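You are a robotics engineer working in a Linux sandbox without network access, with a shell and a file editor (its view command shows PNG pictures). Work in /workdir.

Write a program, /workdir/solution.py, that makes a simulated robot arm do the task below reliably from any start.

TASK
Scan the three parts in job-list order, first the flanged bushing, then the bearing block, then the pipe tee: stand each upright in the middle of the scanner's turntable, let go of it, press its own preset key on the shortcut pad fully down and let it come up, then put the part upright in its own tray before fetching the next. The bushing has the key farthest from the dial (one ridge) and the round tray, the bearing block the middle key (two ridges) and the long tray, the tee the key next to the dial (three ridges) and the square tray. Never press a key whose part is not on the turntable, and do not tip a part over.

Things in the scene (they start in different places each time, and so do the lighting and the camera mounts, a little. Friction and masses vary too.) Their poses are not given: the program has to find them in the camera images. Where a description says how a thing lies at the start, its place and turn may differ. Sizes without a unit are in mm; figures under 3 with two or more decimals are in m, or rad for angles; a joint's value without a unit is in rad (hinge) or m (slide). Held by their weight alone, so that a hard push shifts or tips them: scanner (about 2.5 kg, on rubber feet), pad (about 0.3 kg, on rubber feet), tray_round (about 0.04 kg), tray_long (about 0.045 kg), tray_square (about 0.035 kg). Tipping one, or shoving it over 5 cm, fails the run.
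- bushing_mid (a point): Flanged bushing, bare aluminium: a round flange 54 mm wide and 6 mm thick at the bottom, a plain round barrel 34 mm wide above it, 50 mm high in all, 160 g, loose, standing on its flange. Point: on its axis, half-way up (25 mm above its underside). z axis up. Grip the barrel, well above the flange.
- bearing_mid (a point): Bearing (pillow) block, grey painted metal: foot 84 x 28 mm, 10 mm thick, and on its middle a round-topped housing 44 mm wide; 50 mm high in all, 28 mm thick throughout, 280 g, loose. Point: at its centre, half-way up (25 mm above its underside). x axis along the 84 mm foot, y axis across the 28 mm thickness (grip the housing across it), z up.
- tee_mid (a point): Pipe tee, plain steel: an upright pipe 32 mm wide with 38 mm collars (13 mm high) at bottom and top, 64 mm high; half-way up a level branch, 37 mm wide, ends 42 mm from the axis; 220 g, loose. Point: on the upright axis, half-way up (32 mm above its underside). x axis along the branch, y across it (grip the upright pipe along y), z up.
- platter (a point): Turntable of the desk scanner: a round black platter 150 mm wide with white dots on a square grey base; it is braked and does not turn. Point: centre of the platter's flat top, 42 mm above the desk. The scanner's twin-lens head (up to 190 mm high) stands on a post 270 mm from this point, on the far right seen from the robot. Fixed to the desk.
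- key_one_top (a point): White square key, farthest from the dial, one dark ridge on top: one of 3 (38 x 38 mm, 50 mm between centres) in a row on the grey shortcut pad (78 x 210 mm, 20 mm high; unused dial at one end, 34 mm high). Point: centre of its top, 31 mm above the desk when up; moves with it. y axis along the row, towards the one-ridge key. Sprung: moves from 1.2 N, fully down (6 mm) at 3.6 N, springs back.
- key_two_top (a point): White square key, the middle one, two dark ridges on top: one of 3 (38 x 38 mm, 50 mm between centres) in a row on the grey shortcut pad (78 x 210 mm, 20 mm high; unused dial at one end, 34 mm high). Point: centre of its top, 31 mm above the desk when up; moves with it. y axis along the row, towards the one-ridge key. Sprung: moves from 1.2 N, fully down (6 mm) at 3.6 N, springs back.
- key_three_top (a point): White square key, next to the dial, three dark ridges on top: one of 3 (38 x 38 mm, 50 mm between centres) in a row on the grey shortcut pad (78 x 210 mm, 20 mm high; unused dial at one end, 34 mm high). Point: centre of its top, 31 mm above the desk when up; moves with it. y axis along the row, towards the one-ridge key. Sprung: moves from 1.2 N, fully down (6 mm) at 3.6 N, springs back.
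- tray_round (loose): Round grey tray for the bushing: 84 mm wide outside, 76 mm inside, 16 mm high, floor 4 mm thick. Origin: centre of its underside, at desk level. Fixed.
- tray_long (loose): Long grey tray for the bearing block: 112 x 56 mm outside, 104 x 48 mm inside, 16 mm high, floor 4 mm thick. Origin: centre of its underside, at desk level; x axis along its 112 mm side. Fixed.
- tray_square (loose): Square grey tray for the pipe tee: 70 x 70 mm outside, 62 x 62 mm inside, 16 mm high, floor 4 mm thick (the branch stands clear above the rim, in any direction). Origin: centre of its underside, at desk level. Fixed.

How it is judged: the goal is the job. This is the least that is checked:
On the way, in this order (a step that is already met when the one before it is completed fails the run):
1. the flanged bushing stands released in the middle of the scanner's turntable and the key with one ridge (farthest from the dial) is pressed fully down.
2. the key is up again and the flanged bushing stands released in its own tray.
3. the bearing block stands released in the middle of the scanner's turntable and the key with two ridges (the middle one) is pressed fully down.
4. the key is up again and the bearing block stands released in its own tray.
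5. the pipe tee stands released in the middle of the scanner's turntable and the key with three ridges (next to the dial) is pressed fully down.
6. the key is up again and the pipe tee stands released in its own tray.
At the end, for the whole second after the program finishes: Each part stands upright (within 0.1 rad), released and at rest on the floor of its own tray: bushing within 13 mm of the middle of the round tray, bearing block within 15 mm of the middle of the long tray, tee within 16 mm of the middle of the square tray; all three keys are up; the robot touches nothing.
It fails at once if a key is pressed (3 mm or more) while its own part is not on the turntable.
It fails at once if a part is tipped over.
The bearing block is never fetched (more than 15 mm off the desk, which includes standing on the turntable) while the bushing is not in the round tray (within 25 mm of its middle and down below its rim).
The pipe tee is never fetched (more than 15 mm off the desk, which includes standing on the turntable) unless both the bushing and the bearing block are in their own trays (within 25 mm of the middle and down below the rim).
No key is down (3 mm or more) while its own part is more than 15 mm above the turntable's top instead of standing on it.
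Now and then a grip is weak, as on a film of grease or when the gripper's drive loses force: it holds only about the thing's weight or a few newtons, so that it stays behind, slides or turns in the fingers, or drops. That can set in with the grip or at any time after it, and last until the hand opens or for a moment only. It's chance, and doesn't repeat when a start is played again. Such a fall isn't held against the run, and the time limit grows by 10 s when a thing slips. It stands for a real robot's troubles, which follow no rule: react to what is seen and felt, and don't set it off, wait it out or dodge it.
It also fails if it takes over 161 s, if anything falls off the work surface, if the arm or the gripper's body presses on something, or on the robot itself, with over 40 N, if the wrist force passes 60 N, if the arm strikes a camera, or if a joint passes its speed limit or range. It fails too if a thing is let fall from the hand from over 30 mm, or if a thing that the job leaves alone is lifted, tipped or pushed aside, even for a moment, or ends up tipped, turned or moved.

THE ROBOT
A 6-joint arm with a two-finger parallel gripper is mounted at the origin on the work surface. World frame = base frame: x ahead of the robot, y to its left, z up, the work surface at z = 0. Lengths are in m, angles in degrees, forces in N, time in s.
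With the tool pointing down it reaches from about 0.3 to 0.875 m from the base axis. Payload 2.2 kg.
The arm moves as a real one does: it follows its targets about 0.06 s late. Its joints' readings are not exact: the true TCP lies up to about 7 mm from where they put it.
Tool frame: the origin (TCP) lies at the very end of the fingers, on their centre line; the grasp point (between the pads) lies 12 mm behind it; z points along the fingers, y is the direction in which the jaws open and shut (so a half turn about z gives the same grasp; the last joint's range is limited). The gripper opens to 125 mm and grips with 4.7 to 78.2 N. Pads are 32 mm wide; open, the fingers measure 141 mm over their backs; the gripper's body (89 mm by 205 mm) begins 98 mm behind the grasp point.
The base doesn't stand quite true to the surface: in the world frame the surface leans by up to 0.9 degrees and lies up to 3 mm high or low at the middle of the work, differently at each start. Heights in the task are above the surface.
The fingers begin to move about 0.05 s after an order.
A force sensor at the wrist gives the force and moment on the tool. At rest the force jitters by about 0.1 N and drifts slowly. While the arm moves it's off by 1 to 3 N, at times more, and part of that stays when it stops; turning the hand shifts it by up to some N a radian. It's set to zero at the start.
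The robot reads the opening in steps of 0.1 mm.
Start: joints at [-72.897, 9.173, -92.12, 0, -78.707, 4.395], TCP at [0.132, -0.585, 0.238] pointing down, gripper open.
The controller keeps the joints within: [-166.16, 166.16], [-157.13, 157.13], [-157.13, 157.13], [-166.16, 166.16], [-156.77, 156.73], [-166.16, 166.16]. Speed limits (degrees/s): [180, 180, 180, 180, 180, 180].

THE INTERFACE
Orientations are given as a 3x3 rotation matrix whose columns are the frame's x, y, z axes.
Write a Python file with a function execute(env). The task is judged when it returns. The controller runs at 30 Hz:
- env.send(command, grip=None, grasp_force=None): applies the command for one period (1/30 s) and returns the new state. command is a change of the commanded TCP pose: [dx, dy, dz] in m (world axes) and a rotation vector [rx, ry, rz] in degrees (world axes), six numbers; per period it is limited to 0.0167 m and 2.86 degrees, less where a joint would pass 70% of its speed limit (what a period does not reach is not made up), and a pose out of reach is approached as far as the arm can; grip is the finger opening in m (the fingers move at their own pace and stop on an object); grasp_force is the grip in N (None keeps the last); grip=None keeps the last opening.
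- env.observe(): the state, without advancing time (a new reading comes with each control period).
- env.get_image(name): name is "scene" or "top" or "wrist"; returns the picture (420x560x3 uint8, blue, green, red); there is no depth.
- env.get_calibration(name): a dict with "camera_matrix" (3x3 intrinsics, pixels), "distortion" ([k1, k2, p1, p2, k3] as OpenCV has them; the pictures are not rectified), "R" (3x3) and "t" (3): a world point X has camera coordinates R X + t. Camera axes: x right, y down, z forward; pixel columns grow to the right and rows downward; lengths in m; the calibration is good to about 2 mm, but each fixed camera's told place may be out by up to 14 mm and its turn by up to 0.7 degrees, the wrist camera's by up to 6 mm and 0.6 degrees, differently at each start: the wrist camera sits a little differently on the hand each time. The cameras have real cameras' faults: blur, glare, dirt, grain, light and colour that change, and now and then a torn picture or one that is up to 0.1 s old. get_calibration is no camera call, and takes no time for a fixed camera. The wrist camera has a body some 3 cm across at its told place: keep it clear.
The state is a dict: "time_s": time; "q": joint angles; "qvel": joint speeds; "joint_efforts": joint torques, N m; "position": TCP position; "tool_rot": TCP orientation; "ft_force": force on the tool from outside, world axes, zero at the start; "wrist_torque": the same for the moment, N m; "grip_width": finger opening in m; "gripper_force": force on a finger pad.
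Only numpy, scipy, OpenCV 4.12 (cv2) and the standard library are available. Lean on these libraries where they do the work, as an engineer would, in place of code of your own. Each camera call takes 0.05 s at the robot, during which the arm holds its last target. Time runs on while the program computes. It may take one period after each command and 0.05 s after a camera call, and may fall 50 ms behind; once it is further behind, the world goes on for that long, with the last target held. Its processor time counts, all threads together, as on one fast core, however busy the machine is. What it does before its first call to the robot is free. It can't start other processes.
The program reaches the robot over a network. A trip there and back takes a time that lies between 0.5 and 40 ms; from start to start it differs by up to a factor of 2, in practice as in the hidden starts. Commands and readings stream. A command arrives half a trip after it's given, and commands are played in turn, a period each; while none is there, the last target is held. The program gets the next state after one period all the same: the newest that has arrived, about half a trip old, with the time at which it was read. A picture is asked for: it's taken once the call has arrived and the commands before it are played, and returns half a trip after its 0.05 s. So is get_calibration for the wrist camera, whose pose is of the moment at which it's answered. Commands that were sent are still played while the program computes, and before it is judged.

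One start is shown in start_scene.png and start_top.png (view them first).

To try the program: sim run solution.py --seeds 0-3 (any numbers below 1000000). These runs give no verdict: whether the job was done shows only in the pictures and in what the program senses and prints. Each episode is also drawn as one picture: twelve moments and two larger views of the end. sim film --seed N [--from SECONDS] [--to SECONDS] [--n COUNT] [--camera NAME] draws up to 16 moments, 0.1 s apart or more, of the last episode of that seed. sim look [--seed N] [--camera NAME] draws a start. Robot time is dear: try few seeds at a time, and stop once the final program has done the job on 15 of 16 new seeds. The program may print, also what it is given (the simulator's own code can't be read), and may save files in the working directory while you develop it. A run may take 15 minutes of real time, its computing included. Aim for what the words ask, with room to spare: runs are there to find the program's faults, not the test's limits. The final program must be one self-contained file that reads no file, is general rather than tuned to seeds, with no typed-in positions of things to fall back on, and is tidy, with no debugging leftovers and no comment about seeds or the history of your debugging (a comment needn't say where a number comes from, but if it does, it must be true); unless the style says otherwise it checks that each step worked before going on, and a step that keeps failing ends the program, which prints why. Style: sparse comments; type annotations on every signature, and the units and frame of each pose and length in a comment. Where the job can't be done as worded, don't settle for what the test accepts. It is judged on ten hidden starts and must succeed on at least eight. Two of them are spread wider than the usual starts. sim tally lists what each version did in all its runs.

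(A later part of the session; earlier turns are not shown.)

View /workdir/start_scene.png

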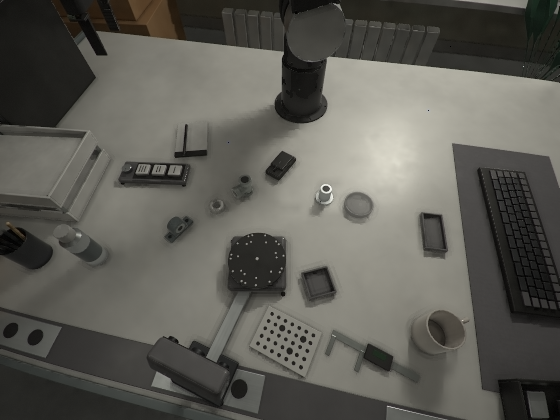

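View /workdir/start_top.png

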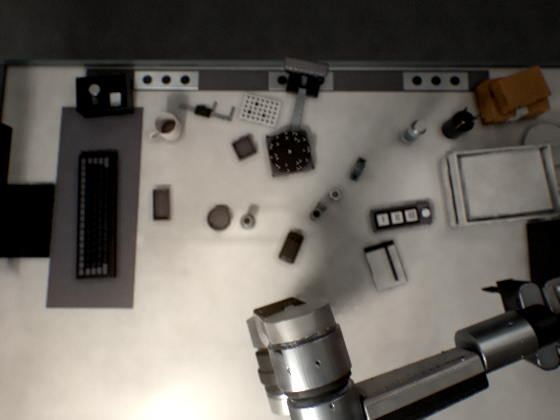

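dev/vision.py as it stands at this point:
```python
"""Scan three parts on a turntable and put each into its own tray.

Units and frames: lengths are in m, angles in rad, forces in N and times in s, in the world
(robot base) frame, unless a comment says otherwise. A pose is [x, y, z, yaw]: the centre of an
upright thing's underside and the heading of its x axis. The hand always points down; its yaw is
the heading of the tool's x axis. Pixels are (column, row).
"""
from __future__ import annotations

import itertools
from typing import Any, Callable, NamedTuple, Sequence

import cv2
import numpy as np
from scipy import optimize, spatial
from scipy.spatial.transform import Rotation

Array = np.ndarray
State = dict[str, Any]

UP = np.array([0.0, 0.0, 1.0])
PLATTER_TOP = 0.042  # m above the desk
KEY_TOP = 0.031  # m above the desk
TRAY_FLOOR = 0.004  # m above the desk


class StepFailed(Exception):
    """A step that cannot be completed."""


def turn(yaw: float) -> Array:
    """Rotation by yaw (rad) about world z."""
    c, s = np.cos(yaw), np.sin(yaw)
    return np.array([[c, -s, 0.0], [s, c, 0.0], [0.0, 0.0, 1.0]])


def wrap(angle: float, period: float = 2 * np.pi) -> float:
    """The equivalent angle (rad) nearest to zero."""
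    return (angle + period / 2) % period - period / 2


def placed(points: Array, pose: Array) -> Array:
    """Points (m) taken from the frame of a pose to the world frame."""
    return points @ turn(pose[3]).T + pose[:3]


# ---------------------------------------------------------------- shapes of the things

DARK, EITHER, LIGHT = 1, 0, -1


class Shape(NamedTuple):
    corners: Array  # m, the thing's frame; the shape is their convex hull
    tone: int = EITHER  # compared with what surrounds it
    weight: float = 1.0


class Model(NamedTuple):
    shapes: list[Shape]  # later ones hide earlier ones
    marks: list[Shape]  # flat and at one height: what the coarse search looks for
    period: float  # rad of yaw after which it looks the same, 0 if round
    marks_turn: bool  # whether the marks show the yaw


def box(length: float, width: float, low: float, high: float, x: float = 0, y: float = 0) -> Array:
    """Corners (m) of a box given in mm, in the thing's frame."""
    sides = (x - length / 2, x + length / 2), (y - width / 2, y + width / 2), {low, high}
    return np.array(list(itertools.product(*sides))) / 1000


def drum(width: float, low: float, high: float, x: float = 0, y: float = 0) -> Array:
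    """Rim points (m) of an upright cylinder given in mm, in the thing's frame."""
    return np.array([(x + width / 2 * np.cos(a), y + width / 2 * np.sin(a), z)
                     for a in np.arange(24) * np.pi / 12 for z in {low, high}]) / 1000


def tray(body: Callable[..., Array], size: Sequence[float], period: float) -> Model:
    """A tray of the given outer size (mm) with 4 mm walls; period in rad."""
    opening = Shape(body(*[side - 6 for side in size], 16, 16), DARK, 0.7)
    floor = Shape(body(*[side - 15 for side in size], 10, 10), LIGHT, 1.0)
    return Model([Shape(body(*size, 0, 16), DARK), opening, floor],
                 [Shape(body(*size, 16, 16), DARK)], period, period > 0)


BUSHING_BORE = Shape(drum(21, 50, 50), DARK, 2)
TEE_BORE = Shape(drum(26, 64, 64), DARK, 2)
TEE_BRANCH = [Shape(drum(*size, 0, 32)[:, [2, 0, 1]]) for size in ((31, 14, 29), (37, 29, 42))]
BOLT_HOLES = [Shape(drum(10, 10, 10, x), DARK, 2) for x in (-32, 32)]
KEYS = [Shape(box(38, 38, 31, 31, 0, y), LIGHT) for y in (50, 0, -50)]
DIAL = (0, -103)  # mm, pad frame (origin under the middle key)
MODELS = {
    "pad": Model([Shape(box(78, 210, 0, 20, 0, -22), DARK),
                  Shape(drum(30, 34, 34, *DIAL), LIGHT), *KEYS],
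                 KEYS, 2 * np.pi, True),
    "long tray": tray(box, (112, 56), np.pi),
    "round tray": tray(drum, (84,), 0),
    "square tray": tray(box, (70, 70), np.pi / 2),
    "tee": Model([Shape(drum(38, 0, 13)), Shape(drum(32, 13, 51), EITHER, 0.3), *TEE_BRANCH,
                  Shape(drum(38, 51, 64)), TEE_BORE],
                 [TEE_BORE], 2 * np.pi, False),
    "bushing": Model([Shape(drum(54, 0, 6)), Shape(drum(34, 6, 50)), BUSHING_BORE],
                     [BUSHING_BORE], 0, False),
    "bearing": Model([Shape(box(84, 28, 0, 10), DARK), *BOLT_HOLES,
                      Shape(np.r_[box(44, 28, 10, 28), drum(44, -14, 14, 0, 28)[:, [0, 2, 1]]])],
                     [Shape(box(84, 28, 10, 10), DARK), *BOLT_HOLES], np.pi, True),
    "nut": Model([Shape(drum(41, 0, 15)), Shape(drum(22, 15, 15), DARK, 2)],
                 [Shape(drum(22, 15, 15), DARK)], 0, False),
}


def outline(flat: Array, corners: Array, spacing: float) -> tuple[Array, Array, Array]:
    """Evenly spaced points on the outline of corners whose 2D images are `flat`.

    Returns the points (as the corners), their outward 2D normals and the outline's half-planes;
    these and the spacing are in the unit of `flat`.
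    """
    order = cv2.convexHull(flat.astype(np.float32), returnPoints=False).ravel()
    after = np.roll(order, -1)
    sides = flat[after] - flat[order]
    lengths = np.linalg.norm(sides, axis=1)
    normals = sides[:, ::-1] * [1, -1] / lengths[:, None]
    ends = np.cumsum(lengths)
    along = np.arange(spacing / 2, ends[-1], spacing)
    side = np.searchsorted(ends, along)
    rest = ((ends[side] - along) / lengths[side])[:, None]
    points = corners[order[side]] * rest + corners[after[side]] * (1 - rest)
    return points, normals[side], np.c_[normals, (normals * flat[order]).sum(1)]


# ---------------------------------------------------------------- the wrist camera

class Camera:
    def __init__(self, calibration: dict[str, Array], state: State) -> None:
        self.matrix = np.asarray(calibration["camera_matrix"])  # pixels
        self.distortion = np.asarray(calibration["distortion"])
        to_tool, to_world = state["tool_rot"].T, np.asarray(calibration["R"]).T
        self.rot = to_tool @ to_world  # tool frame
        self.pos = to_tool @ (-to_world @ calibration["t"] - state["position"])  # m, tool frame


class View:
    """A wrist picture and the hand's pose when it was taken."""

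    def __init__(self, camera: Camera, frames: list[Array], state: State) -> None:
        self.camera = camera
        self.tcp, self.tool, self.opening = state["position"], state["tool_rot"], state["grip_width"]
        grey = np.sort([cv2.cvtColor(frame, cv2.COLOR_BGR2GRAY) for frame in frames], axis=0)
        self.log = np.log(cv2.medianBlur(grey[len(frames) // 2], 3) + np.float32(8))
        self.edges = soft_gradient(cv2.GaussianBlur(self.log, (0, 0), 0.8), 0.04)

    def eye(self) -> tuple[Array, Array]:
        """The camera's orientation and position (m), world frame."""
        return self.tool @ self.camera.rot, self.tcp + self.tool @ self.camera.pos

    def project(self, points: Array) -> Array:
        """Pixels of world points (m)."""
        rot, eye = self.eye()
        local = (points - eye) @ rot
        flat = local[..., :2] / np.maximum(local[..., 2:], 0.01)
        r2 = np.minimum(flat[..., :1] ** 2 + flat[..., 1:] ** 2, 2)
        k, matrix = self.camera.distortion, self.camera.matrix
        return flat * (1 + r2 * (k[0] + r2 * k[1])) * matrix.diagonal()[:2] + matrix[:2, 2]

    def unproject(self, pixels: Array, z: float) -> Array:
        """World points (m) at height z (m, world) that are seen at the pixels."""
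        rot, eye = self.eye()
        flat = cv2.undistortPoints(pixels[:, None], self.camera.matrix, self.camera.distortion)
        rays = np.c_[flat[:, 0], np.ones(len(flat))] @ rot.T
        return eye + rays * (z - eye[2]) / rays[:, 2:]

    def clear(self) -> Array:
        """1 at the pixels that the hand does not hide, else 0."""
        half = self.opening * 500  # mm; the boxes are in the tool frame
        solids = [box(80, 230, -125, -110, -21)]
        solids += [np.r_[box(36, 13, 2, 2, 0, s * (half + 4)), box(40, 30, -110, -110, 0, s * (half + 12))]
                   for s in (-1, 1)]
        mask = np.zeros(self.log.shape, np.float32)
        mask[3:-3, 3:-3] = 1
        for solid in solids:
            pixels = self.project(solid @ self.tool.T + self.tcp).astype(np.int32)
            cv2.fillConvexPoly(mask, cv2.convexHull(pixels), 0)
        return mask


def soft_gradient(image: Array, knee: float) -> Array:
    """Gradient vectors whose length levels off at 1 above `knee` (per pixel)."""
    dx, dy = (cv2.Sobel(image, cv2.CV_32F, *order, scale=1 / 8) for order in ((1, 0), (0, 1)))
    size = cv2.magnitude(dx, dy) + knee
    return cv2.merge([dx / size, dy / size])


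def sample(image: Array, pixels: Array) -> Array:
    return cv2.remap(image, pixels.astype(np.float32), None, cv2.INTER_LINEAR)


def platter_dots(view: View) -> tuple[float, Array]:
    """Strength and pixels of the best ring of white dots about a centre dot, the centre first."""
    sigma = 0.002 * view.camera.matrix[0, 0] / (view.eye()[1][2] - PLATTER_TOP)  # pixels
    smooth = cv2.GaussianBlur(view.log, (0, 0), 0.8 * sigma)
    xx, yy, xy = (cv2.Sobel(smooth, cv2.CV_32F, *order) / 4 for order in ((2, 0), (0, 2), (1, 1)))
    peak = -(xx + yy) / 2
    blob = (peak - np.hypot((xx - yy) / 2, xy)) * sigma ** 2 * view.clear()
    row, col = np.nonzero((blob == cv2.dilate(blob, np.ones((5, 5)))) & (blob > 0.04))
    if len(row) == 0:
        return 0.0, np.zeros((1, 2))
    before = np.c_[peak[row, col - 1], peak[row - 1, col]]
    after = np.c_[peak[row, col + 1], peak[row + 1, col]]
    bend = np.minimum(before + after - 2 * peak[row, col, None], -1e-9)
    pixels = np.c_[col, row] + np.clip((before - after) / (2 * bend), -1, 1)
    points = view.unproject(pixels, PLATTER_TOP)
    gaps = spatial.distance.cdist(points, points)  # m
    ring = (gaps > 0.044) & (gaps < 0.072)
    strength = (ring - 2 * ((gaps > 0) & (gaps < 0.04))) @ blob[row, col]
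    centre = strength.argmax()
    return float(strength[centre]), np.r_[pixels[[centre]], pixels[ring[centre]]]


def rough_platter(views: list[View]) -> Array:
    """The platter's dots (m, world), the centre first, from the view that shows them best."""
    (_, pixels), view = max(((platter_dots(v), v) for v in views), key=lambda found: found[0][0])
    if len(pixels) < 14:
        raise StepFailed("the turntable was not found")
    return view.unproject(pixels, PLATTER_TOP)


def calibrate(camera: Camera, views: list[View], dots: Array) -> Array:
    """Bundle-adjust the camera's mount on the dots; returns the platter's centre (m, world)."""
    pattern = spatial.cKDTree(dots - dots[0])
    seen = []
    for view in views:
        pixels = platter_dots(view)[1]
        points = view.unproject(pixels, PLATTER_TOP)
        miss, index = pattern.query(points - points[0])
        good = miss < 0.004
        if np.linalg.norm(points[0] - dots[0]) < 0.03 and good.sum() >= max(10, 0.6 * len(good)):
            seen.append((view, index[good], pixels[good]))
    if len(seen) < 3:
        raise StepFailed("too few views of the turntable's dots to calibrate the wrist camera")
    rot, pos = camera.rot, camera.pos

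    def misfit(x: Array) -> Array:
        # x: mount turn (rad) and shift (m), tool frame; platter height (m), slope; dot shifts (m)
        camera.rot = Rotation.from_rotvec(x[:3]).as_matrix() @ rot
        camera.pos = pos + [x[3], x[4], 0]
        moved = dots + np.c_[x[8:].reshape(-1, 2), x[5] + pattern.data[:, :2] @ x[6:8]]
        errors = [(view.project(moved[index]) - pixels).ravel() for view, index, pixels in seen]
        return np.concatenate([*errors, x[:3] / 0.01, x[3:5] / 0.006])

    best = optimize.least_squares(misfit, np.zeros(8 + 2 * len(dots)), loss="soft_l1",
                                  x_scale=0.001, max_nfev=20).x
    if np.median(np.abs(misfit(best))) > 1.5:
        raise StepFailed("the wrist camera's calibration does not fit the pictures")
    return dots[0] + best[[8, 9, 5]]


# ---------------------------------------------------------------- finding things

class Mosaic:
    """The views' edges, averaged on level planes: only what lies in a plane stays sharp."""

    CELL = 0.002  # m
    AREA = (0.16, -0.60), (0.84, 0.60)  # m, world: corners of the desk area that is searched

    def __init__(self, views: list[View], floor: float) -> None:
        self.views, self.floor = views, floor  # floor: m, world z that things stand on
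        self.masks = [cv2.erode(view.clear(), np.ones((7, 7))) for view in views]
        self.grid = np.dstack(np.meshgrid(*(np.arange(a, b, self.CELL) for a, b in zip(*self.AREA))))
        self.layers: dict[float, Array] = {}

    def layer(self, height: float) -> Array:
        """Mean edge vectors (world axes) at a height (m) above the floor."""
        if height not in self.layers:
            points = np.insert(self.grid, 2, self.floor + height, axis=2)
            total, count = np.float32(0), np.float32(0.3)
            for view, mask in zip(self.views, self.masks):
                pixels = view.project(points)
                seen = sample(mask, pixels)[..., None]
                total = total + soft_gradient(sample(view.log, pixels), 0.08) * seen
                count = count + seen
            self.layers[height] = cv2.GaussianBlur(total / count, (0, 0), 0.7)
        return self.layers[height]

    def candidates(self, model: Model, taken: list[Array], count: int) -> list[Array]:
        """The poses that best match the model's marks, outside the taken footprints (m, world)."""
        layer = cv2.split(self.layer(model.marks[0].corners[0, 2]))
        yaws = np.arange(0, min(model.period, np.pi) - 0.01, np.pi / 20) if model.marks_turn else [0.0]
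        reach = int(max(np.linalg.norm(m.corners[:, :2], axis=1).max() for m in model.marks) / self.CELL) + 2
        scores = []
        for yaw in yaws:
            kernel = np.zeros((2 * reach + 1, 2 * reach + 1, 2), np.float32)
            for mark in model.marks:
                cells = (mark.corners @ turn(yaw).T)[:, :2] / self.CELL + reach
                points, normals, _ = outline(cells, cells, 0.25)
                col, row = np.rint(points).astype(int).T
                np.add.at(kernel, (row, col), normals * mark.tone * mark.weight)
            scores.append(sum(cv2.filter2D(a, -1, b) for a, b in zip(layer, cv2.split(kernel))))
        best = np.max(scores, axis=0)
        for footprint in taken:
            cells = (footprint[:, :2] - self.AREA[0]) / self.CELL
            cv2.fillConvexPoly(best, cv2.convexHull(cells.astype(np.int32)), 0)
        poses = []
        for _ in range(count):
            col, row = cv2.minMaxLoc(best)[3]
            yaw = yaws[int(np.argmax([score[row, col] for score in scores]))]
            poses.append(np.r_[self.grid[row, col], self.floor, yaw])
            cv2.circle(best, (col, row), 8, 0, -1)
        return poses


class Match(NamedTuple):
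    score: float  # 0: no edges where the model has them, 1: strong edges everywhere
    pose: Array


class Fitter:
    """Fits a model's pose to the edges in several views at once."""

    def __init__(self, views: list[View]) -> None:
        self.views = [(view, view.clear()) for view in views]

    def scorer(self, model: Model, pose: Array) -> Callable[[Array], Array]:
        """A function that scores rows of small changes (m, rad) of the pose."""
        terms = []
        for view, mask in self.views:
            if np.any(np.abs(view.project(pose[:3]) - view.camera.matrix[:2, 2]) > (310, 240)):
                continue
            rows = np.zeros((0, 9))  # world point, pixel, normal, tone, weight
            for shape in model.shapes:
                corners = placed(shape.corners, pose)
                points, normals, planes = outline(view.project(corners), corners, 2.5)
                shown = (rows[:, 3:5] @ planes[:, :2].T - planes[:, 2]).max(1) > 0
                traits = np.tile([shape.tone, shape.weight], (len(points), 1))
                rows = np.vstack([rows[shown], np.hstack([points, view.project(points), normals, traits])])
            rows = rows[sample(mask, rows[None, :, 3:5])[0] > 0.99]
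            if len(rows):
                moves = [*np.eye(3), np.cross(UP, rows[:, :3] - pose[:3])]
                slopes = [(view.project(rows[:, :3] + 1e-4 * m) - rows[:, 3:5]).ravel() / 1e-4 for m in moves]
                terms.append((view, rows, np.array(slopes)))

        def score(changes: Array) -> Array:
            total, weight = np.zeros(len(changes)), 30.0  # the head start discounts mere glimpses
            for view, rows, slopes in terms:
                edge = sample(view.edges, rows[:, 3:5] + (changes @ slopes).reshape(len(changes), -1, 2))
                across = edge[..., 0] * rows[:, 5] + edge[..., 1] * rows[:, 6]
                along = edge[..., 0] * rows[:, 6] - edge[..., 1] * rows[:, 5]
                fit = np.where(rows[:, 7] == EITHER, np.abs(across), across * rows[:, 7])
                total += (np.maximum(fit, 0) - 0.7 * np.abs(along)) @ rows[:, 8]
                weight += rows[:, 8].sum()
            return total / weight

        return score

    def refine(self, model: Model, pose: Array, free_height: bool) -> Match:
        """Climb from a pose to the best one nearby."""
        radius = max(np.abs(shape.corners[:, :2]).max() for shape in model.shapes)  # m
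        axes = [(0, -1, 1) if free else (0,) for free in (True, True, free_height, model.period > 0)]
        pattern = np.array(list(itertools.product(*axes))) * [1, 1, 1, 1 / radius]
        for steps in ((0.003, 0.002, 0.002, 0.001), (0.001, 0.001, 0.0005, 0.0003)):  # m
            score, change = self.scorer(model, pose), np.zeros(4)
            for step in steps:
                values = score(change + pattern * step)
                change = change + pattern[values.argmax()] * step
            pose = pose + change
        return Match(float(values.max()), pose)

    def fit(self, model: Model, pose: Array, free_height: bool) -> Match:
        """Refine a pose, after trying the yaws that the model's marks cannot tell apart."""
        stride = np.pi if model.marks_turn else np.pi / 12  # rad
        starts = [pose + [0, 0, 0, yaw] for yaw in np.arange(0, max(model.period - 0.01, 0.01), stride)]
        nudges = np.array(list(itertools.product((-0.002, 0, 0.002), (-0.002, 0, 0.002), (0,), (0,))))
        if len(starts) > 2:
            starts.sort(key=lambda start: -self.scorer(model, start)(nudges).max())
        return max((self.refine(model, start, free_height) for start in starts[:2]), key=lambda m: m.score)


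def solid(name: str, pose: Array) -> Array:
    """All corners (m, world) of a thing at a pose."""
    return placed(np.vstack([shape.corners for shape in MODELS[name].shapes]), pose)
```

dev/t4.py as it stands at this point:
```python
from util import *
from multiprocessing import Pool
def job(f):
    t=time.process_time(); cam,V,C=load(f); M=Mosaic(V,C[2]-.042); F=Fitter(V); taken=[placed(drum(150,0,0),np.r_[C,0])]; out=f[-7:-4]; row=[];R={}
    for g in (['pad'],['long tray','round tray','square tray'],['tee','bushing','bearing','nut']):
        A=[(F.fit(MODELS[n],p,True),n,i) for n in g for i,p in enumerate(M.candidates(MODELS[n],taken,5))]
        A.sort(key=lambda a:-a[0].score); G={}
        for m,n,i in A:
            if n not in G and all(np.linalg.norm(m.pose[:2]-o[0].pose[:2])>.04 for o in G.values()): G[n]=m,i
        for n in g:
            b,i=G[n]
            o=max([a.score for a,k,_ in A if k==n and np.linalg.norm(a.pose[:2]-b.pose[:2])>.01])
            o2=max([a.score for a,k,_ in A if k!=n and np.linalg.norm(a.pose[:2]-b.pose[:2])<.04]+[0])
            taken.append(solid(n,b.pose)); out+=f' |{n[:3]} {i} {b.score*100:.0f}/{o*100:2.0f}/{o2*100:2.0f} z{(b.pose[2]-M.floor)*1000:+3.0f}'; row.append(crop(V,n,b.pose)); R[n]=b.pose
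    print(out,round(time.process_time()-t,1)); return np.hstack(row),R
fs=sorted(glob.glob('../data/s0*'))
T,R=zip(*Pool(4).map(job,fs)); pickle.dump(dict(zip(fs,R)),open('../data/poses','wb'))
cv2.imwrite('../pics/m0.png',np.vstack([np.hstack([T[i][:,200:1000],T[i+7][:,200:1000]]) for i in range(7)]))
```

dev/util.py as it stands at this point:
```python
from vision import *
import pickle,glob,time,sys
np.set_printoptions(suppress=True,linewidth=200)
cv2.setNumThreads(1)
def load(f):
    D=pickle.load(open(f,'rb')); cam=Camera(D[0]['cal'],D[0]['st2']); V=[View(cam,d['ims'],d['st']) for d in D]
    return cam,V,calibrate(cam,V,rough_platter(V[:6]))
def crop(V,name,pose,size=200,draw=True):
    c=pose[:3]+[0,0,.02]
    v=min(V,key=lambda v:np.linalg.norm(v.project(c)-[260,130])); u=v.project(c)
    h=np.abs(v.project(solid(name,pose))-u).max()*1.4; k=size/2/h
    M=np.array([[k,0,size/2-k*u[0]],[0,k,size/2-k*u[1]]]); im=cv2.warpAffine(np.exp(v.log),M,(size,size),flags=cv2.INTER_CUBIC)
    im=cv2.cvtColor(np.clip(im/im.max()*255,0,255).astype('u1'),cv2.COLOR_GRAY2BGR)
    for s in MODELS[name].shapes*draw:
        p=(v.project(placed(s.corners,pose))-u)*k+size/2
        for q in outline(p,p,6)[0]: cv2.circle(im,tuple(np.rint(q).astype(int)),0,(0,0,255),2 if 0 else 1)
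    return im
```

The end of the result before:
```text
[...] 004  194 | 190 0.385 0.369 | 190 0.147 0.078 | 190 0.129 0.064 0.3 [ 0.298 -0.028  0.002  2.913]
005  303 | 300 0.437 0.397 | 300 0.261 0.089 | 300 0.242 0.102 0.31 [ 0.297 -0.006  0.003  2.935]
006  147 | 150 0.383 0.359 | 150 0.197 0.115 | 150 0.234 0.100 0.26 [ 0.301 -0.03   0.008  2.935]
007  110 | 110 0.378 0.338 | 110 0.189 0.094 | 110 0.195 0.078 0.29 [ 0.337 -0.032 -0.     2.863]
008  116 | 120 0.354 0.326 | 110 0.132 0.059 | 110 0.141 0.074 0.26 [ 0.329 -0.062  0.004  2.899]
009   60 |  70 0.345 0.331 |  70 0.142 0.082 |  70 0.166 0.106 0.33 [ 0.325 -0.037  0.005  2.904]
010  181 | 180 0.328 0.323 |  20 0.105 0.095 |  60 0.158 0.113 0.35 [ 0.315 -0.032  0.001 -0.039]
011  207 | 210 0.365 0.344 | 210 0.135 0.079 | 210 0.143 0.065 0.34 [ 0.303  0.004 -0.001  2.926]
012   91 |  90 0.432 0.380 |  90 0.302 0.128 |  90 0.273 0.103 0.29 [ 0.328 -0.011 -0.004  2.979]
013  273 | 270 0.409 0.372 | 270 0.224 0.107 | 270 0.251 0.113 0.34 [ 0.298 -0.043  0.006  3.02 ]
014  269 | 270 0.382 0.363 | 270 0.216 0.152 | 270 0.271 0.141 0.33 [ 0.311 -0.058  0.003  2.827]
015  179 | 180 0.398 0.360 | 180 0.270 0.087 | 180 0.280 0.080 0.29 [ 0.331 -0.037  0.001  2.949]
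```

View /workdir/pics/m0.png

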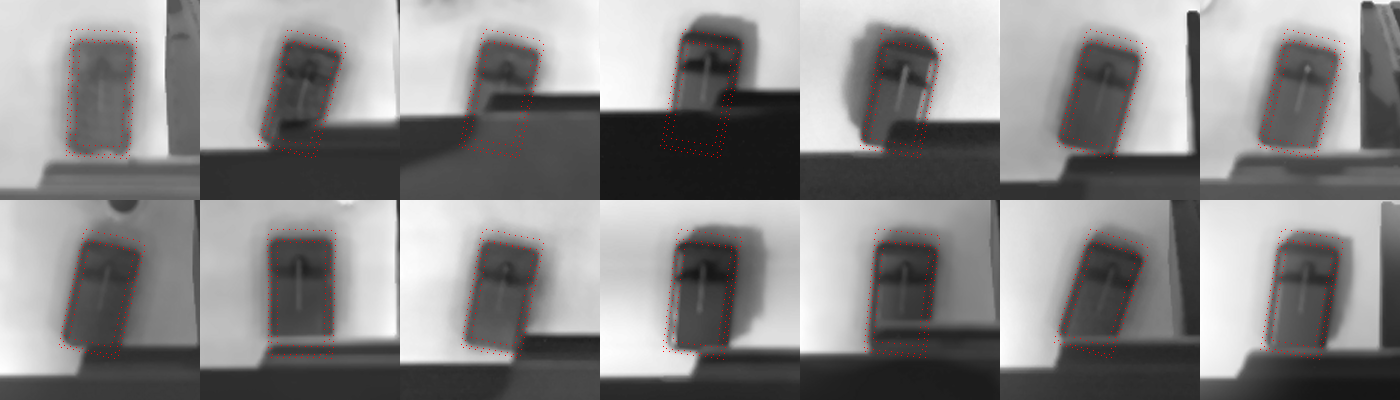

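```bash
cd /workdir/dev; python3 - <<'E'
s=open('vision.py').read()
def rep(a,b):
    global s
    assert a in s,a
    s=s.replace(a,b)
rep("DARK, EITHER, LIGHT = 1, 0, -1","DARK, EITHER, LIGHT, SAME = 1, 0, -1, 2")
rep('''    return Model([Shape(body(*size, 0, 16), DARK), opening, floor],''','''    plain = [Shape(body(*[side - less for side in size], 4, 4), SAME, 0.7) for less in (40, 51)]
    return Model([Shape(body(*size, 0, 16), DARK), opening, floor, *plain],''')
rep("10, 10), LIGHT, 1.0)","10, 10), LIGHT)")
rep('''    marks_turn: bool  # whether the marks show the yaw''','''    pointer: Sequence[Shape] = ()  # shows the yaw where the marks are round''')
rep("period, period > 0)","period)"); rep("KEYS, 2 * np.pi, True","KEYS, 2 * np.pi"); rep("np.pi, True)","np.pi)"); rep(", 0, False)",", 0)")
rep("2 * np.pi, False)","2 * np.pi, [*TEE_BRANCH, *TEE_GLINTS, Shape(drum(42, 46, 64), weight=0)])")
rep("BOLT_HOLES = ","""TEE_GLINTS = [Shape(box(20, 1, z, z, 31, y), EITHER, 0.5)
              for y, z in ((-12, 44), (-6, 48), (0, 49), (6, 48), (12, 44))]
BOLT_HOLES = """)
rep('''def calibrate(camera: Camera, views: list[View], dots: Array) -> Array:
    """Bundle-adjust the camera's mount on the dots; returns the platter's centre (m, world)."""''','''def calibrate(camera: Camera, views: list[View], dots: Array) -> Plane:
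    """Bundle-adjust the camera's mount on the dots (m, world); returns the platter's top."""''')
rep("return dots[0] + best[[8, 9, 5]]","return Plane(dots[0] + best[[8, 9, 5]], best[6:8])")
rep("x[3:5] / 0.006])","x[3:5] / 0.006, x[6:8] / 0.03])")
rep('''# ---------------------------------------------------------------- shapes''','''class Plane(NamedTuple):
    centre: Array  # m, world
    slope: Array  # dz/dx and dz/dy, world

    def under(self, points: Array) -> Array:
        """The plane's points (m, world) at the x and y of the given ones."""
        z = self.centre[2] + (points[..., :2] - self.centre[:2]) @ self.slope
        return np.concatenate([points[..., :2], z[..., None]], axis=-1)

    def raised(self, height: float) -> Plane:
        """The parallel plane that lies `height` (m) higher."""
        return Plane(self.centre + height * UP, self.slope)


# ---------------------------------------------------------------- shapes''')
rep("floor: float) -> None","floor: Plane) -> None"); rep("  # floor: m, world z that things stand on","")
rep("np.insert(self.grid, 2, self.floor + height, axis=2)","self.floor.raised(height).under(self.grid)")
rep("np.r_[self.grid[row, col], self.floor, yaw]","np.r_[self.floor.under(self.grid[row, col]), yaw]")
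rep("yaws = np.arange(0, min(model.period, np.pi) - 0.01, np.pi / 20) if model.marks_turn else [0.0]","yaws = headings(0 if model.pointer else min(model.period, np.pi), np.pi / 20)")
rep("def placed(",'''def headings(period: float, stride: float) -> Array:
    """Yaws (rad) from zero that cover the period."""
    return np.arange(max(round(period / stride), 1)) * stride


def placed(''')
rep("def scorer(self, model: Model,","def scorer(self, shapes: Sequence[Shape],"); rep("            for shape in model.shapes:\n","            for shape in shapes:\n")
rep("self.scorer(model, pose)","self.scorer(model.shapes, pose)")
rep('''                total += (np.maximum(fit, 0) - 0.7 * np.abs(along)) @ rows[:, 8]''','''                fit = np.maximum(fit, 0) - 0.7 * np.abs(along)
                total += np.where(rows[:, 7] == SAME, 0.5 - 2 * np.hypot(across, along), fit) @ rows[:, 8]''')
a=s.index("        stride = np.pi if"); b=s.index("def solid")
s=s[:a]+'''        if model.pointer:
            pose = self.refine(model, pose, free_height).pose
            starts = [pose + [0, 0, 0, yaw] for yaw in headings(model.period, np.pi / 16)]
            starts = [max(starts, key=lambda start: self.scorer(model.pointer, start)(np.zeros((1, 4)))[0])]
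        else:
            starts = [pose + [0, 0, 0, yaw] for yaw in headings(model.period, np.pi)]
        return max((self.refine(model, start, free_height) for start in starts), key=lambda m: m.score)


'''+s[b:]+'''

def search(mosaic: Mosaic, name: str, taken: list[Array]) -> list[Match]:
    """Likely poses of a thing that stands on the mosaic's floor, outside the taken footprints."""
    fitter, model, matches = Fitter(mosaic.views), MODELS[name], []
    for start in mosaic.candidates(model, taken, 4):
        score, pose = fitter.fit(model, start, free_height=True)
        matches.append(Match(score - 0.04 * ((pose[2] - start[2]) / 0.01) ** 2, pose))
    return matches


def identify(mosaic: Mosaic, names: Sequence[str], taken: list[Array]) -> dict[str, Match]:
    """The best joint choice of separate places for things that may be mistaken for each other."""
    def merit(choice: Sequence[Match]) -> float:
        clashes = spatial.distance.pdist([match.pose[:2] for match in choice]) < 0.038
        return sum(match.score for match in choice) - clashes.sum()

    choices = itertools.product(*(search(mosaic, name, taken) for name in names))
    return dict(zip(names, max(choices, key=merit)))


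# ---------------------------------------------------------------- the arm

RATE = 30  # Hz
Stop = Callable[[], bool]


class Arm:
    def __init__(self, env: Any) -> None:
        self.env = env
        self.state: State = env.observe()
        self.camera = Camera(env.get_calibration("wrist"), self.state)
        self.target, self.rot = self.position.copy(), self.state["tool_rot"]  # commanded TCP, m, world
        self.yaw = float(np.arctan2(self.rot[1, 0], self.rot[0, 0]))  # commanded, rad
        self.opening = 0.0  # commanded, m

    @property
    def position(self) -> Array:
        """Measured TCP position (m, world)."""
        return self.state["position"]

    @property
    def width(self) -> float:
        """Measured finger opening (m)."""
        return self.state["grip_width"]

    def step(self, shift: Array, spin: Array) -> None:
        """Change the target for one period by a shift (m) and a rotation vector (rad), world axes."""
        self.state = self.env.send(np.r_[shift, np.degrees(spin)], grip=self.opening, grasp_force=50.0)
        self.target = self.target + shift
        self.rot = Rotation.from_rotvec(spin).as_matrix() @ self.rot
        self.yaw += spin[2]

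    def hold(self, periods: int) -> tuple[Array, Array]:
        """Stand still; returns the mean position (m) and force (N), world frame."""
        readings = []
        for _ in range(periods):
            self.step(np.zeros(3), np.zeros(3))
            readings.append([self.position, self.state["ft_force"]])
        position, force = np.mean(readings, axis=0)
        return position, force

    def resync(self) -> None:
        """Take the resting pose as the target, which removes any offset between the two."""
        self.target, self.rot = self.hold(3)[0], self.state["tool_rot"]
        self.yaw += wrap(np.arctan2(self.rot[1, 0], self.rot[0, 0]) - self.yaw)

    def move(self, goal: Array, yaw: float | None = None, speed: float = 0.24, limit: float = 20.0,
             stop: Stop | None = None) -> bool:
        """Move the TCP straight to goal (m, world) and yaw (rad) at a mean speed (m/s).

        Returns False if `stop` or a change of force above `limit` (N) ended the move early.
        """
        shift = goal - self.target
        spin = UP * (0.0 if yaw is None else yaw - self.yaw)
        lean = Rotation.from_matrix(self.rot.T @ turn(self.yaw) @ np.diag([1, -1, -1])).as_rotvec()
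        distance = np.linalg.norm(shift)
        duration = max(distance / speed, abs(spin[2]) / 0.78, np.sqrt(distance / speed), 0.2)  # s
        phase = np.linspace(0, 1, int(duration * RATE) + 2)
        rest = self.state["ft_force"]
        for share in np.diff(phase ** 3 * (10 - 15 * phase + 6 * phase ** 2)):
            self.step(shift * share, (spin + self.rot @ lean) * share)
            if np.linalg.norm(self.state["ft_force"] - rest) > limit or (stop and stop()):
                return False
        return True

    def travel(self, goal: Array, yaw: float) -> None:
        """Take the empty hand to goal (m, world) and yaw (rad), over everything that is in the way."""
        if np.linalg.norm((goal - self.target)[:2]) < 0.02:
            legs = [(goal, yaw)]
        else:
            legs = [(np.r_[self.target[:2], max(self.target[2], TRAVEL_Z)], self.yaw),
                    (np.r_[goal[:2], max(goal[2], TRAVEL_Z)], yaw), (goal, yaw)]
        for point, heading in legs:
            if np.allclose(np.r_[point, heading], np.r_[self.target, self.yaw], atol=3e-4):
                continue
            if not self.move(point, heading):
                self.move(self.target + 0.03 * UP, limit=np.inf)
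                raise StepFailed("the hand ran into something")

    def feel_down(self, lowest: float, force: float, speed: float = 0.018) -> float | None:
        """Sink (m/s) until pushed back with `force` (N); returns that z (m, world), None at `lowest`."""
        rest = self.hold(4)[1][2]
        while self.position[2] > lowest and self.target[2] > lowest - 0.005:
            self.step(-UP * speed / RATE, np.zeros(3))
            if self.state["ft_force"][2] - rest > force:
                return float(self.position[2])
        return None

    def grip(self, opening: float) -> None:
        """Set the opening (m) and wait until the fingers have stopped."""
        self.opening = opening
        self.hold(5)
        for _ in range(RATE):
            before = self.width
            self.hold(2)
            if abs(self.width - before) < 0.0003:
                return

    def look(self, settle: int = 6) -> View:
        """The median of three pictures, which hides a torn one, after `settle` periods at rest."""
        self.hold(settle)
        frames = [self.env.get_image("wrist") for _ in range(2)]
        self.hold(1)
        return View(self.camera, [*frames, self.env.get_image("wrist")], self.state)


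# ---------------------------------------------------------------- the job

class Part(NamedTuple):
    name: str
    tray: str
    key: float  # m, y of its key in the pad's frame
    width: float  # m, between the pads
    height: float  # m
    play: float  # rad that the hand may be turned from the part's x axis


JOB = [Part("bushing", "round tray", 0.05, 0.034, 0.050, np.pi / 2),
       Part("bearing", "long tray", 0.0, 0.028, 0.050, 0.0),
       Part("tee", "square tray", -0.05, 0.038, 0.064, 0.18)]


class Job:
    def __init__(self, env: Any) -> None:
        self.arm = Arm(env)
        self.views: list[View] = []
        self.poses: dict[str, Array] = {}
        self.platter = self.survey()
        self.desk = self.platter.raised(-PLATTER_TOP)
        self.clutter = self.map_desk()

    def survey(self) -> Plane:
        """Photograph the desk, calibrate the camera on the platter and feel the platter's height."""
        arm = self.arm
        for x, y, yaw in SURVEY:
            arm.travel(np.array([x, y, SURVEY_Z]), yaw)
            self.views.append(arm.look())
            if len(self.views) == 1:
                arm.resync()
        dots = rough_platter(self.views)
        for *offset, yaw in PLATTER_VIEWS:
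            arm.travel(dots[0] + offset, yaw)
            self.views.append(arm.look())
        seen = calibrate(arm.camera, self.views, dots)
        arm.resync()
        arm.travel(seen.centre + 0.014 * UP, arm.yaw)
        felt = arm.feel_down(seen.centre[2] - 0.014, 2.5)
        arm.travel(seen.centre + 0.07 * UP, arm.yaw)
        if felt is None:
            raise StepFailed("the turntable was not felt where it was seen")
        arm.camera.pos[2] += seen.centre[2] - felt
        return seen.raised(felt - seen.centre[2])

    def map_desk(self) -> Array:
        """Find every thing's pose; returns the points (m, world x and y) of all other clutter."""
        mosaic = Mosaic(self.views, self.desk)
        for names in (["pad"], [part.tray for part in JOB], ["nut", *(part.name for part in JOB)]):
            for name, match in identify(mosaic, names, self.solids()).items():
                if match.score >= MIN_SCORE:
                    self.poses[name] = match.pose
                elif name != "nut":
                    raise StepFailed(f"the {name} was not found")
        busy = (np.linalg.norm(mosaic.layer(0.016), axis=2) > 0.3).astype(np.uint8)
        for corners in self.solids():
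            hull = cv2.convexHull(((corners[:, :2] - mosaic.AREA[0]) / mosaic.CELL).astype(np.int32))
            cv2.fillConvexPoly(busy, hull, 0)
            cv2.polylines(busy, [hull], True, 0, 24)
        return mosaic.grid[::2, ::2][busy[::2, ::2] > 0]

    def solids(self, *without: str) -> list[Array]:
        """Corners (m, world) of the turntable and of each known thing but those named."""
        turntable = np.r_[drum(150, 0, 42), drum(184, 0, 0)] / 1 + self.desk.centre
        return [turntable] + [solid(name, pose) for name, pose in self.poses.items() if name not in without]

    def choose_yaw(self, point: Array, axis: float, play: float, opening: float = 0.0,
                   obstacles: Sequence[Array] = ()) -> float:
        """The hand's yaw (rad) at a point (m, world), within `play` of the axis, with the most room."""
        options = []
        for half_turns, off in itertools.product((-1, 0, 1), np.arange(-int(play / 0.09), int(play / 0.09) + 1) * 0.09):
            yaw = wrap(axis, np.pi) + half_turns * np.pi + off
            if abs(yaw - np.arctan2(point[1], point[0])) > WRIST_RANGE:
                continue
            local = np.abs((self.clutter - point[:2]) @ turn(yaw)[:2, :2])
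            under_body = np.clip((HAND_BODY + 0.03 - local).min(axis=1) / 0.03, 0, 1).sum()
            cost = 0.3 * abs(yaw - self.arm.yaw) + 0.15 * abs(yaw) + 0.3 * np.sqrt(under_body)
            cost += 2 * abs(off) * (play < np.pi / 2)
            fingers = np.array([(x, side * (opening / 2 + 0.01), 0) for x in (-0.016, 0, 0.016) for side in (-1, 1)])
            for corners in obstacles:
                gap = distance_to(corners, placed(fingers, np.r_[point[:3], yaw]))
                cost += 4 * max(0.0, 1 - gap / 0.02) ** 2
            options.append((cost, yaw))
        return min(options)[1]

    def inspect_tray(self, name: str) -> None:
        """Refine a tray's pose with a close view."""
        pose = self.poses[name]
        yaw = np.arctan2(pose[1], pose[0]) / 2
        self.arm.travel(np.r_[placed(np.array([-0.06, 0.01, 0]), np.r_[pose[:3], yaw])[:2], TRAVEL_Z], yaw)
        match = Fitter([self.arm.look()]).refine(MODELS[name], np.r_[self.desk.under(pose), pose[3]], False)
        if match.score < MIN_SCORE:
            raise StepFailed(f"the {name} is not where it was first seen")
        self.poses[name] = match.pose

    def sight(self, part: Part) -> bool:
        """Update a part's pose from a picture taken above it; False if it is not standing there."""
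        fitter, model, pose = Fitter([self.arm.look()]), MODELS[part.name], self.poses[part.name]
        pose = np.r_[self.support(part, pose).under(pose), pose[3]]
        shifts = np.arange(-0.014, 0.015, 0.002)  # m
        changes = np.array(list(itertools.product(shifts, shifts, (0,), (0, -0.15, 0.15) if model.period else (0,))))
        pose = pose + changes[fitter.scorer(model.shapes, pose)(changes).argmax()]
        match = fitter.refine(model, pose, free_height=False)
        if match.score >= MIN_SCORE:
            self.poses[part.name] = match.pose
        return match.score >= MIN_SCORE

    def support(self, part: Part, pose: Array) -> Plane:
        """What a part at this pose stands on."""
        if np.linalg.norm(pose[:2] - self.platter.centre[:2]) < 0.075:
            return self.platter
        return self.desk.raised(TRAY_FLOOR * (distance_to(solid(part.tray, self.poses[part.tray]), pose[None]) < 0))

    def recover(self, part: Part) -> None:
        """Find a part again near where it was last known to be."""
        last, views = self.poses[part.name], []
        self.arm.travel(np.r_[self.arm.target[:2], max(self.arm.target[2], 0.15)], self.arm.yaw)
        self.arm.opening = 0.0
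        for offset in ((-0.03, 0.07, 0), (-0.03, -0.05, 0)):  # m, along and across the hand's heading
            self.arm.travel(np.r_[(last[:3] + turn(self.arm.yaw) @ offset)[:2], 0.21], self.arm.yaw)
            views.append(self.arm.look())
        others = [solid(name, self.poses[name]) for name in ("nut", "bushing", "bearing", "tee")
                  if name in self.poses and name != part.name]
        matches = [match for floor in (self.desk, self.platter) for match in search(Mosaic(views, floor), part.name, others)
                   if np.linalg.norm(match.pose[:2] - last[:2]) < 0.15 and match.score >= MIN_SCORE]
        if not matches:
            raise StepFailed(f"the {part.name} was lost, or does not stand upright")
        self.poses[part.name] = max(matches, key=lambda match: match.score).pose

    def hover(self, part: Part) -> bool:
        """Bring the open hand above a part, turned for the grasp; False if the part is not seen."""
        opening = part.width + JAW_ROOM
        for _ in range(3):
            pose = self.poses[part.name]
            base = self.support(part, pose).under(pose)
            obstacles = [corners for corners in self.solids(part.name) if corners[:, 2].max() > base[2] + 0.01]
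            yaw = self.choose_yaw(pose, pose[3], part.play, opening, obstacles)
            self.arm.opening = opening
            self.arm.travel(np.r_[base[:2], max(base[2] + part.height + 0.022, TRAVEL_Z)], yaw)
            if not self.sight(part):
                return False
            if np.linalg.norm(self.poses[part.name][:2] - pose[:2]) < 0.007:
                return True
        return False

    def holds(self, part: Part) -> bool:
        return abs(self.arm.width - part.width) < 0.004

    def sag(self, part: Part, grasp: Array) -> float:
        """How far (m) a held part has slid down from `grasp`, its pose relative to the TCP and yaw."""
        view = self.arm.look(settle=2)
        pose = np.r_[view.tcp + grasp[:3], self.arm.yaw + grasp[3]]
        changes = np.array([np.r_[turn(self.arm.yaw) @ (x, y, z), 0] for x in (-0.001, 0, 0.001)
                            for y in (-0.001, 0, 0.001) for z in np.arange(-0.04, 0.007, 0.001)])
        return -changes[Fitter([view]).scorer(MODELS[part.name].shapes, pose)(changes).argmax(), 2]

    def release(self, part: Part) -> None:
        """Open the hand and raise it clear of the part."""
        arm = self.arm
        arm.grip(part.width + JAW_ROOM)
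        top = self.support(part, arm.target).under(arm.target)[2] + part.height
        arm.travel(np.r_[arm.target[:2], max(top + 0.022, TRAVEL_Z, arm.target[2])], arm.yaw)

    def set_down(self, part: Part, floor: float, sag: float) -> bool:
        """Lower a held part that has slid by `sag` (m) onto `floor` (m, world z); False if it lands high."""
        arm = self.arm
        expected = floor + GRIP_HEIGHT + max(sag, 0)
        if arm.move(np.r_[arm.target[:2], min(expected + 0.008, arm.target[2])], speed=0.09, limit=6.0):
            arm.feel_down(floor + GRIP_HEIGHT - 0.006, 3.0)
        arm.move(np.r_[arm.target[:2], arm.position[2]])
        return arm.position[2] < expected + 0.008

    def carry_height(self, part: Part, start: Array, goal: Array) -> float:
        """The z (m, world) at which a part's underside clears everything between two points."""
        path = np.linspace(start[:2], goal[:2], 30)
        tops = [corners[:, 2].max() for corners in self.solids(part.name) if distance_to(corners, path) < 0.055]
        return max([start[2], goal[2], *tops]) + 0.025

    def transfer(self, part: Part, goal: Array, play: float) -> str | None:
        """One try at taking a part to a goal pose, its yaw within `play` (rad); returns what went wrong."""
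        arm = self.arm
        if not self.hover(part):
            self.recover(part)
            return "it was not where it was expected"
        start = self.poses[part.name]
        arm.move(np.r_[start[:2], arm.target[2]], None if part.play else arm.yaw + wrap(start[3] - arm.yaw, np.pi))
        if not arm.move(start[:3] + GRIP_HEIGHT * UP, speed=0.09, limit=5.0):
            self.release(part)
            return "the fingers met something on the way down"
        arm.grip(0.0)
        if not self.holds(part):
            self.release(part)
            return "the fingers did not close on it squarely"
        arm.opening = part.width - 0.012
        grasp = np.r_[-GRIP_HEIGHT * UP, start[3] - arm.yaw if part.play else 0]

        def lost() -> bool:
            return arm.width < part.width - 0.008

        high = self.carry_height(part, start, goal) + GRIP_HEIGHT
        arm.move(np.r_[start[:2], high], speed=0.06, stop=lost)
        sag = 0.0 if lost() else self.sag(part, grasp)
        if lost() or sag > 0.008:
            if not lost():
                self.set_down(part, start[2], sag)
            self.release(part)
            return "it slipped as it was lifted"
        yaw = self.choose_yaw(goal, goal[3] if play == 0 else arm.yaw, play)
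        arrived = arm.move(np.r_[goal[:2], high], yaw, speed=0.13, limit=12.0, stop=lost)
        self.poses[part.name] = np.r_[arm.position[:2], goal[2], arm.yaw + grasp[3]]
        if lost():
            self.release(part)
            self.recover(part)
            return "it fell from the hand"
        if not arrived:
            raise StepFailed(f"the {part.name} struck something on the way")
        if not self.set_down(part, goal[2], self.sag(part, grasp)):
            raise StepFailed(f"the {part.name} landed high")
        self.release(part)
        if not self.sight(part):
            self.recover(part)
        if np.linalg.norm(self.poses[part.name][:2] - goal[:2]) > 0.007:
            return "it came to stand off the middle"
        return None

    def bring(self, part: Part, goal: Array, play: float, where: str) -> None:
        """Stand a part at a goal pose, its yaw within `play` (rad), trying again if need be."""
        for _ in range(TRIES):
            trouble = self.transfer(part, goal, play)
            if trouble is None:
                return
            print(f"{part.name} to the {where}: {trouble}")
        raise StepFailed(f"the {part.name} could not be brought to the {where}")

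    def press(self, part: Part) -> None:
        """Press a part's key down to its stop and let it come up."""
        arm = self.arm
        key = placed(np.array([0, part.key, KEY_TOP]), self.poses["pad"])
        yaw = self.choose_yaw(key, arm.yaw, np.pi / 2)
        for _ in range(TRIES):
            arm.opening = 0.0
            arm.travel(np.r_[(key - 0.018 * turn(yaw)[:, 0])[:2], max(arm.target[2], TRAVEL_Z)], yaw)
            pad = np.r_[self.desk.under(self.poses["pad"]), self.poses["pad"][3]]
            match = Fitter([arm.look()]).refine(MODELS["pad"], pad, free_height=False)
            if match.score < MIN_SCORE:
                continue
            self.poses["pad"] = match.pose
            key = self.desk.raised(KEY_TOP).under(placed(np.array([0, part.key, 0]), match.pose))
            arm.move(key + 0.008 * UP, limit=6.0)
            bottom = arm.feel_down(key[2] - 0.016, 6.5)
            arm.hold(6)
            arm.move(np.r_[key[:2], TRAVEL_Z], limit=np.inf)
            if bottom is not None and bottom < key[2] + 0.002:
                return
        raise StepFailed(f"the {part.name}'s key could not be pressed")

    def run(self) -> None:
        for part in sorted(JOB, key=lambda part: -self.poses[part.tray][0]):
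            self.inspect_tray(part.tray)
        for part in JOB:
            self.bring(part, np.r_[self.platter.centre, 0], np.pi / 2, "turntable")
            self.press(part)
            self.bring(part, self.poses[part.tray] + [0, 0, TRAY_FLOOR, 0], np.pi / 2 * (part.play > 0), part.tray)


def execute(env: Any) -> None:
    cv2.setNumThreads(1)
    try:
        Job(env).run()
        print("All three parts are scanned and in their trays.")
    except StepFailed as failure:
        print(f"Stopped: {failure}")
'''
rep("def solid(",'''def distance_to(corners: Array, points: Array) -> float:
    """Least level distance (m) of points from the footprint of corners, negative inside it."""
    hull = cv2.convexHull(corners[:, :2].astype(np.float32))
    return min(-cv2.pointPolygonTest(hull, (float(p[0]), float(p[1])), True) for p in points)


def solid(''')
rep('''TRAY_FLOOR = 0.004  # m above the desk
''','''TRAY_FLOOR = 0.004  # m above the desk
GRIP_HEIGHT = 0.018  # m, fingertips above a part's underside: clear of flange, foot and tray rim
JAW_ROOM = 0.024  # m that the fingers open beyond a part's width
TRAVEL_Z = 0.125  # m, world: the empty fingers clear a part that stands on the turntable
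HAND_BODY = np.array([0.045, 0.103])  # m, half sizes along the tool's x and y
WRIST_RANGE = 2.6  # rad that the hand's yaw may differ from the arm's direction
SURVEY_Z = 0.28  # m, world
# TCP x, y (m, world) and yaw (rad) of pictures that together cover the reachable desk
SURVEY = [(0.43, -0.38, -0.45), (0.60, -0.26, -0.2), (0.44, -0.08, 0.0),
          (0.60, 0.06, 0.0), (0.41, 0.25, 0.2), (0.58, 0.34, 0.45)]
# TCP offset from the platter's centre (m, world axes) and yaw (rad) of the calibration pictures
PLATTER_VIEWS = [(-0.03, 0.04, 0.18, 1.2), (-0.04, -0.04, 0.18, -0.9), (-0.018, 0.0, 0.07, -0.2)]
MIN_SCORE = 0.2
TRIES = 5
''')
open('../solution.py','w').write(s)
E
cat > wrap.py <<'E'

# ---- dev wrapper
import pickle as _pk
_L=dict(st=[],views=[],ev=[]); _ex=execute; _E=[None]
def _t(): return _L['st'][-1][0] if _L['st'] else 0
def _fmt(r):
    if isinstance(r,Match): return f'{r.score:.2f}@{_fmt(r.pose)}'
    if isinstance(r,Part): return r.name
    if isinstance(r,np.ndarray): return str((r*1000).round(1).tolist()) if r.size<7 else '.'
    if isinstance(r,(float,np.floating)): return f'{r:.4f}'
    if isinstance(r,dict): return ' '.join(f'{k}:{_fmt(v)}' for k,v in r.items())
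    if isinstance(r,(str,bool,np.bool_,type(None))): return str(r)
    if isinstance(r,tuple) and not isinstance(r,Model): return '('+','.join(_fmt(a) for a in r)+')'
    return '.'
def _w(o,n,cond=lambda:True):
    f=getattr(o,n,None) if o else globals().get(n)
    if f is None: return
    def g(*a,**k):
        t=_t(); r=f(*a,**k)
        if cond(): _L['ev'].append(f'{t:6.1f}-{_t():6.1f} v{len(_L["views"])-1} {n}({" ".join(x for x in map(_fmt,a) if x!=".")}) -> {_fmt(r)}')
        return r
    setattr(o,n,g) if o else globals().__setitem__(n,g)
for _n in 'survey sag set_down transfer press recover in_hand pick place'.split(): _w(Job,_n)
_w(Arm,'feel_down'); _w(None,'identify'); _w(None,'calibrate'); _w(Fitter,'refine',lambda:len(_L['views'])>9); _w(Fitter,'held')
_vi=View.__init__
def _v(s,c,fr,st):
    _vi(s,c,fr,st); _L['views'].append((np.rint(np.exp(s.log)-8).astype('u1'),st)); _L['cam']=c.__dict__
View.__init__=_v
class _Env:
    def __init__(s,e): s.e=e
    def __getattr__(s,n): return getattr(s.e,n)
    def send(s,*a,**k):
        r=s.e.send(*a,**k); _L['st'].append(np.r_[r['time_s'],r['position'],r['ft_force'],r['grip_width'],r['gripper_force'],r['wrist_torque']]); return r
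def execute(env):
    key=int(abs(env.get_calibration('scene')['t'][0])*1e7); print('KEY',key)
    try: _ex(_Env(env))
    finally: _pk.dump(_L,open(f'data/r_{key}.pkl','wb'))
E
cat > run.sh <<'E'
#!/bin/bash
cd /workdir; cat solution.py dev/wrap.py $2 > dev/logged.py; sim run dev/logged.py --seeds $1 > data/last; grep -vE "KEY|printed:" data/last
python3 - <<'P'
import re,os,pickle
for s,k in re.findall(r'seed (\d+): .*?KEY (\d+)',open('data/last').read(),re.S):
    os.rename(f'data/r_{k}.pkl',f'data/run{s}.pkl'); open(f'data/run{s}.txt','w').write('\n'.join(pickle.load(open(f'data/run{s}.pkl','rb'))['ev'])+'\n')
P
E
chmod +x run.sh; sed -i 's/^from vision import \*/import sys; sys.path.insert(0,"\/workdir")\nfrom solution import */' util.py
cat > t4.py <<'E'
from util import *
from multiprocessing import Pool
R=pickle.load(open('../data/poses','rb'))
def job(f):
    t=time.process_time(); cam,V,C=load(f); M=Mosaic(V,C.raised(-.042)); taken=[drum(184,0,0)+C.centre]; out=f[-7:-4]
    for g in (['pad'],['long tray','round tray','square tray'],['tee','bushing','bearing','nut']):
        for n,b in identify(M,g,taken).items():
            o=max([a.score for a in search(M,n,taken) if np.linalg.norm(a.pose[:2]-b.pose[:2])>.01])
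            out+=f' |{n[:3]} {b.score*100:.0f}/{o*100:2.0f} z{(b.pose[2]-M.floor.under(b.pose)[2])*1000:+2.0f} d{np.linalg.norm(b.pose[:2]-R[f][n][:2])*1000:.0f}'
        taken+=[solid(n,R[f][n]) for n in g]
    return out
print('\n'.join(Pool(4).map(job,sorted(R))))
E
OMP_NUM_THREADS=1 python3 t4.py
```

```text
002 |pad 45/33 z-3 d0 |lon 29/23 z-2 d0 |rou 34/14 z-8 d0 |squ 30/22 z-1 d3 |tee 32/18 z+1 d0 |bus 41/27 z+1 d0 |bea 34/26 z-1 d0 |nut 40/24 z+0 d0
003 |pad 53/37 z-4 d0 |lon 36/16 z-3 d0 |rou 38/15 z-7 d0 |squ 32/20 z-0 d0 |tee 37/16 z-0 d0 |bus 44/36 z-1 d0 |bea 46/22 z-0 d0 |nut 48/26 z+1 d0
004 |pad 50/34 z-4 d0 |lon 30/15 z-4 d4 |rou 40/15 z-4 d0 |squ 36/21 z-0 d6 |tee 39/16 z-0 d0 |bus 45/37 z-1 d0 |bea 35/26 z+0 d0 |nut 52/29 z+1 d0
005 |pad 58/46 z-2 d0 |lon 41/ 7 z+4 d0 |rou 41/25 z-2 d0 |squ 40/24 z+0 d0 |tee 45/24 z-0 d0 |bus 41/24 z+1 d0 |bea 48/27 z+0 d1 |nut 48/34 z-1 d0
006 |pad 45/33 z-1 d0 |lon 29/11 z-1 d1 |rou 33/19 z-3 d0 |squ 29/18 z-6 d4 |tee 39/17 z-0 d0 |bus 39/30 z-0 d0 |bea 45/23 z-1 d0 |nut 41/25 z+1 d0
007 |pad 55/39 z-3 d0 |lon 38/19 z-8 d0 |rou 40/15 z-1 d1 |squ 34/20 z-3 d1 |tee 38/16 z+1 d0 |bus 40/18 z-1 d0 |bea 38/18 z-1 d0 |nut 53/28 z-0 d0
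008 |pad 49/35 z-3 d0 |lon 33/17 z-3 d3 |rou 34/14 z-4 d1 |squ 33/19 z-4 d0 |tee 35/18 z-1 d0 |bus 48/29 z-0 d0 |bea 39/13 z-1 d0 |nut 47/24 z-0 d0
009 |pad 51/42 z-3 d0 |lon 34/22 z+4 d0 |rou 36/23 z-2 d2 |squ 35/21 z+1 d0 |tee 34/15 z-0 d0 |bus 40/25 z-3 d0 |bea 36/16 z+1 d0 |nut 51/25 z-0 d0
010 |pad 56/41 z-4 d0 |lon 34/20 z-5 d0 |rou 38/15 z-8 d0 |squ 36/19 z-3 d1 |tee 32/18 z-1 d0 |bus 44/29 z-0 d0 |bea 43/26 z-1 d0 |nut 45/31 z-1 d0
011 |pad 54/39 z-4 d0 |lon 34/22 z-9 d0 |rou 40/19 z-3 d0 |squ 35/22 z-0 d1 |tee 37/16 z-0 d0 |bus 45/32 z-0 d0 |bea 41/30 z+1 d0 |nut 47/29 z-0 d0
012 |pad 61/44 z-5 d0 |lon 36/14 z-1 d4 |rou 37/26 z-2 d0 |squ 40/21 z+3 d3 |tee 43/19 z-2 d0 |bus 44/32 z-1 d0 |bea 44/29 z+1 d0 |nut 49/30 z-1 d0
013 |pad 58/43 z-2 d0 |lon 40/17 z-4 d0 |rou 40/24 z-3 d0 |squ 38/23 z-1 d3 |tee 42/15 z-0 d0 |bus 38/11 z-1 d0 |bea 42/22 z+1 d0 |nut 50/26 z+0 d0
014 |pad 60/46 z-3 d0 |lon 38/19 z-4 d0 |rou 41/22 z+0 d0 |squ 38/23 z+2 d0 |tee 38/15 z-1 d0 |bus 42/30 z-2 d0 |bea 43/27 z+0 d0 |nut 50/26 z-0 d0
015 |pad 64/53 z-2 d0 |lon 40/11 z-2 d0 |rou 38/19 z-4 d0 |squ 39/20 z-1 d0 |tee 40/14 z-1 d0 |bus 41/31 z-1 d0 |bea 43/21 z-0 d0 |nut 47/27 z+0 d0
```

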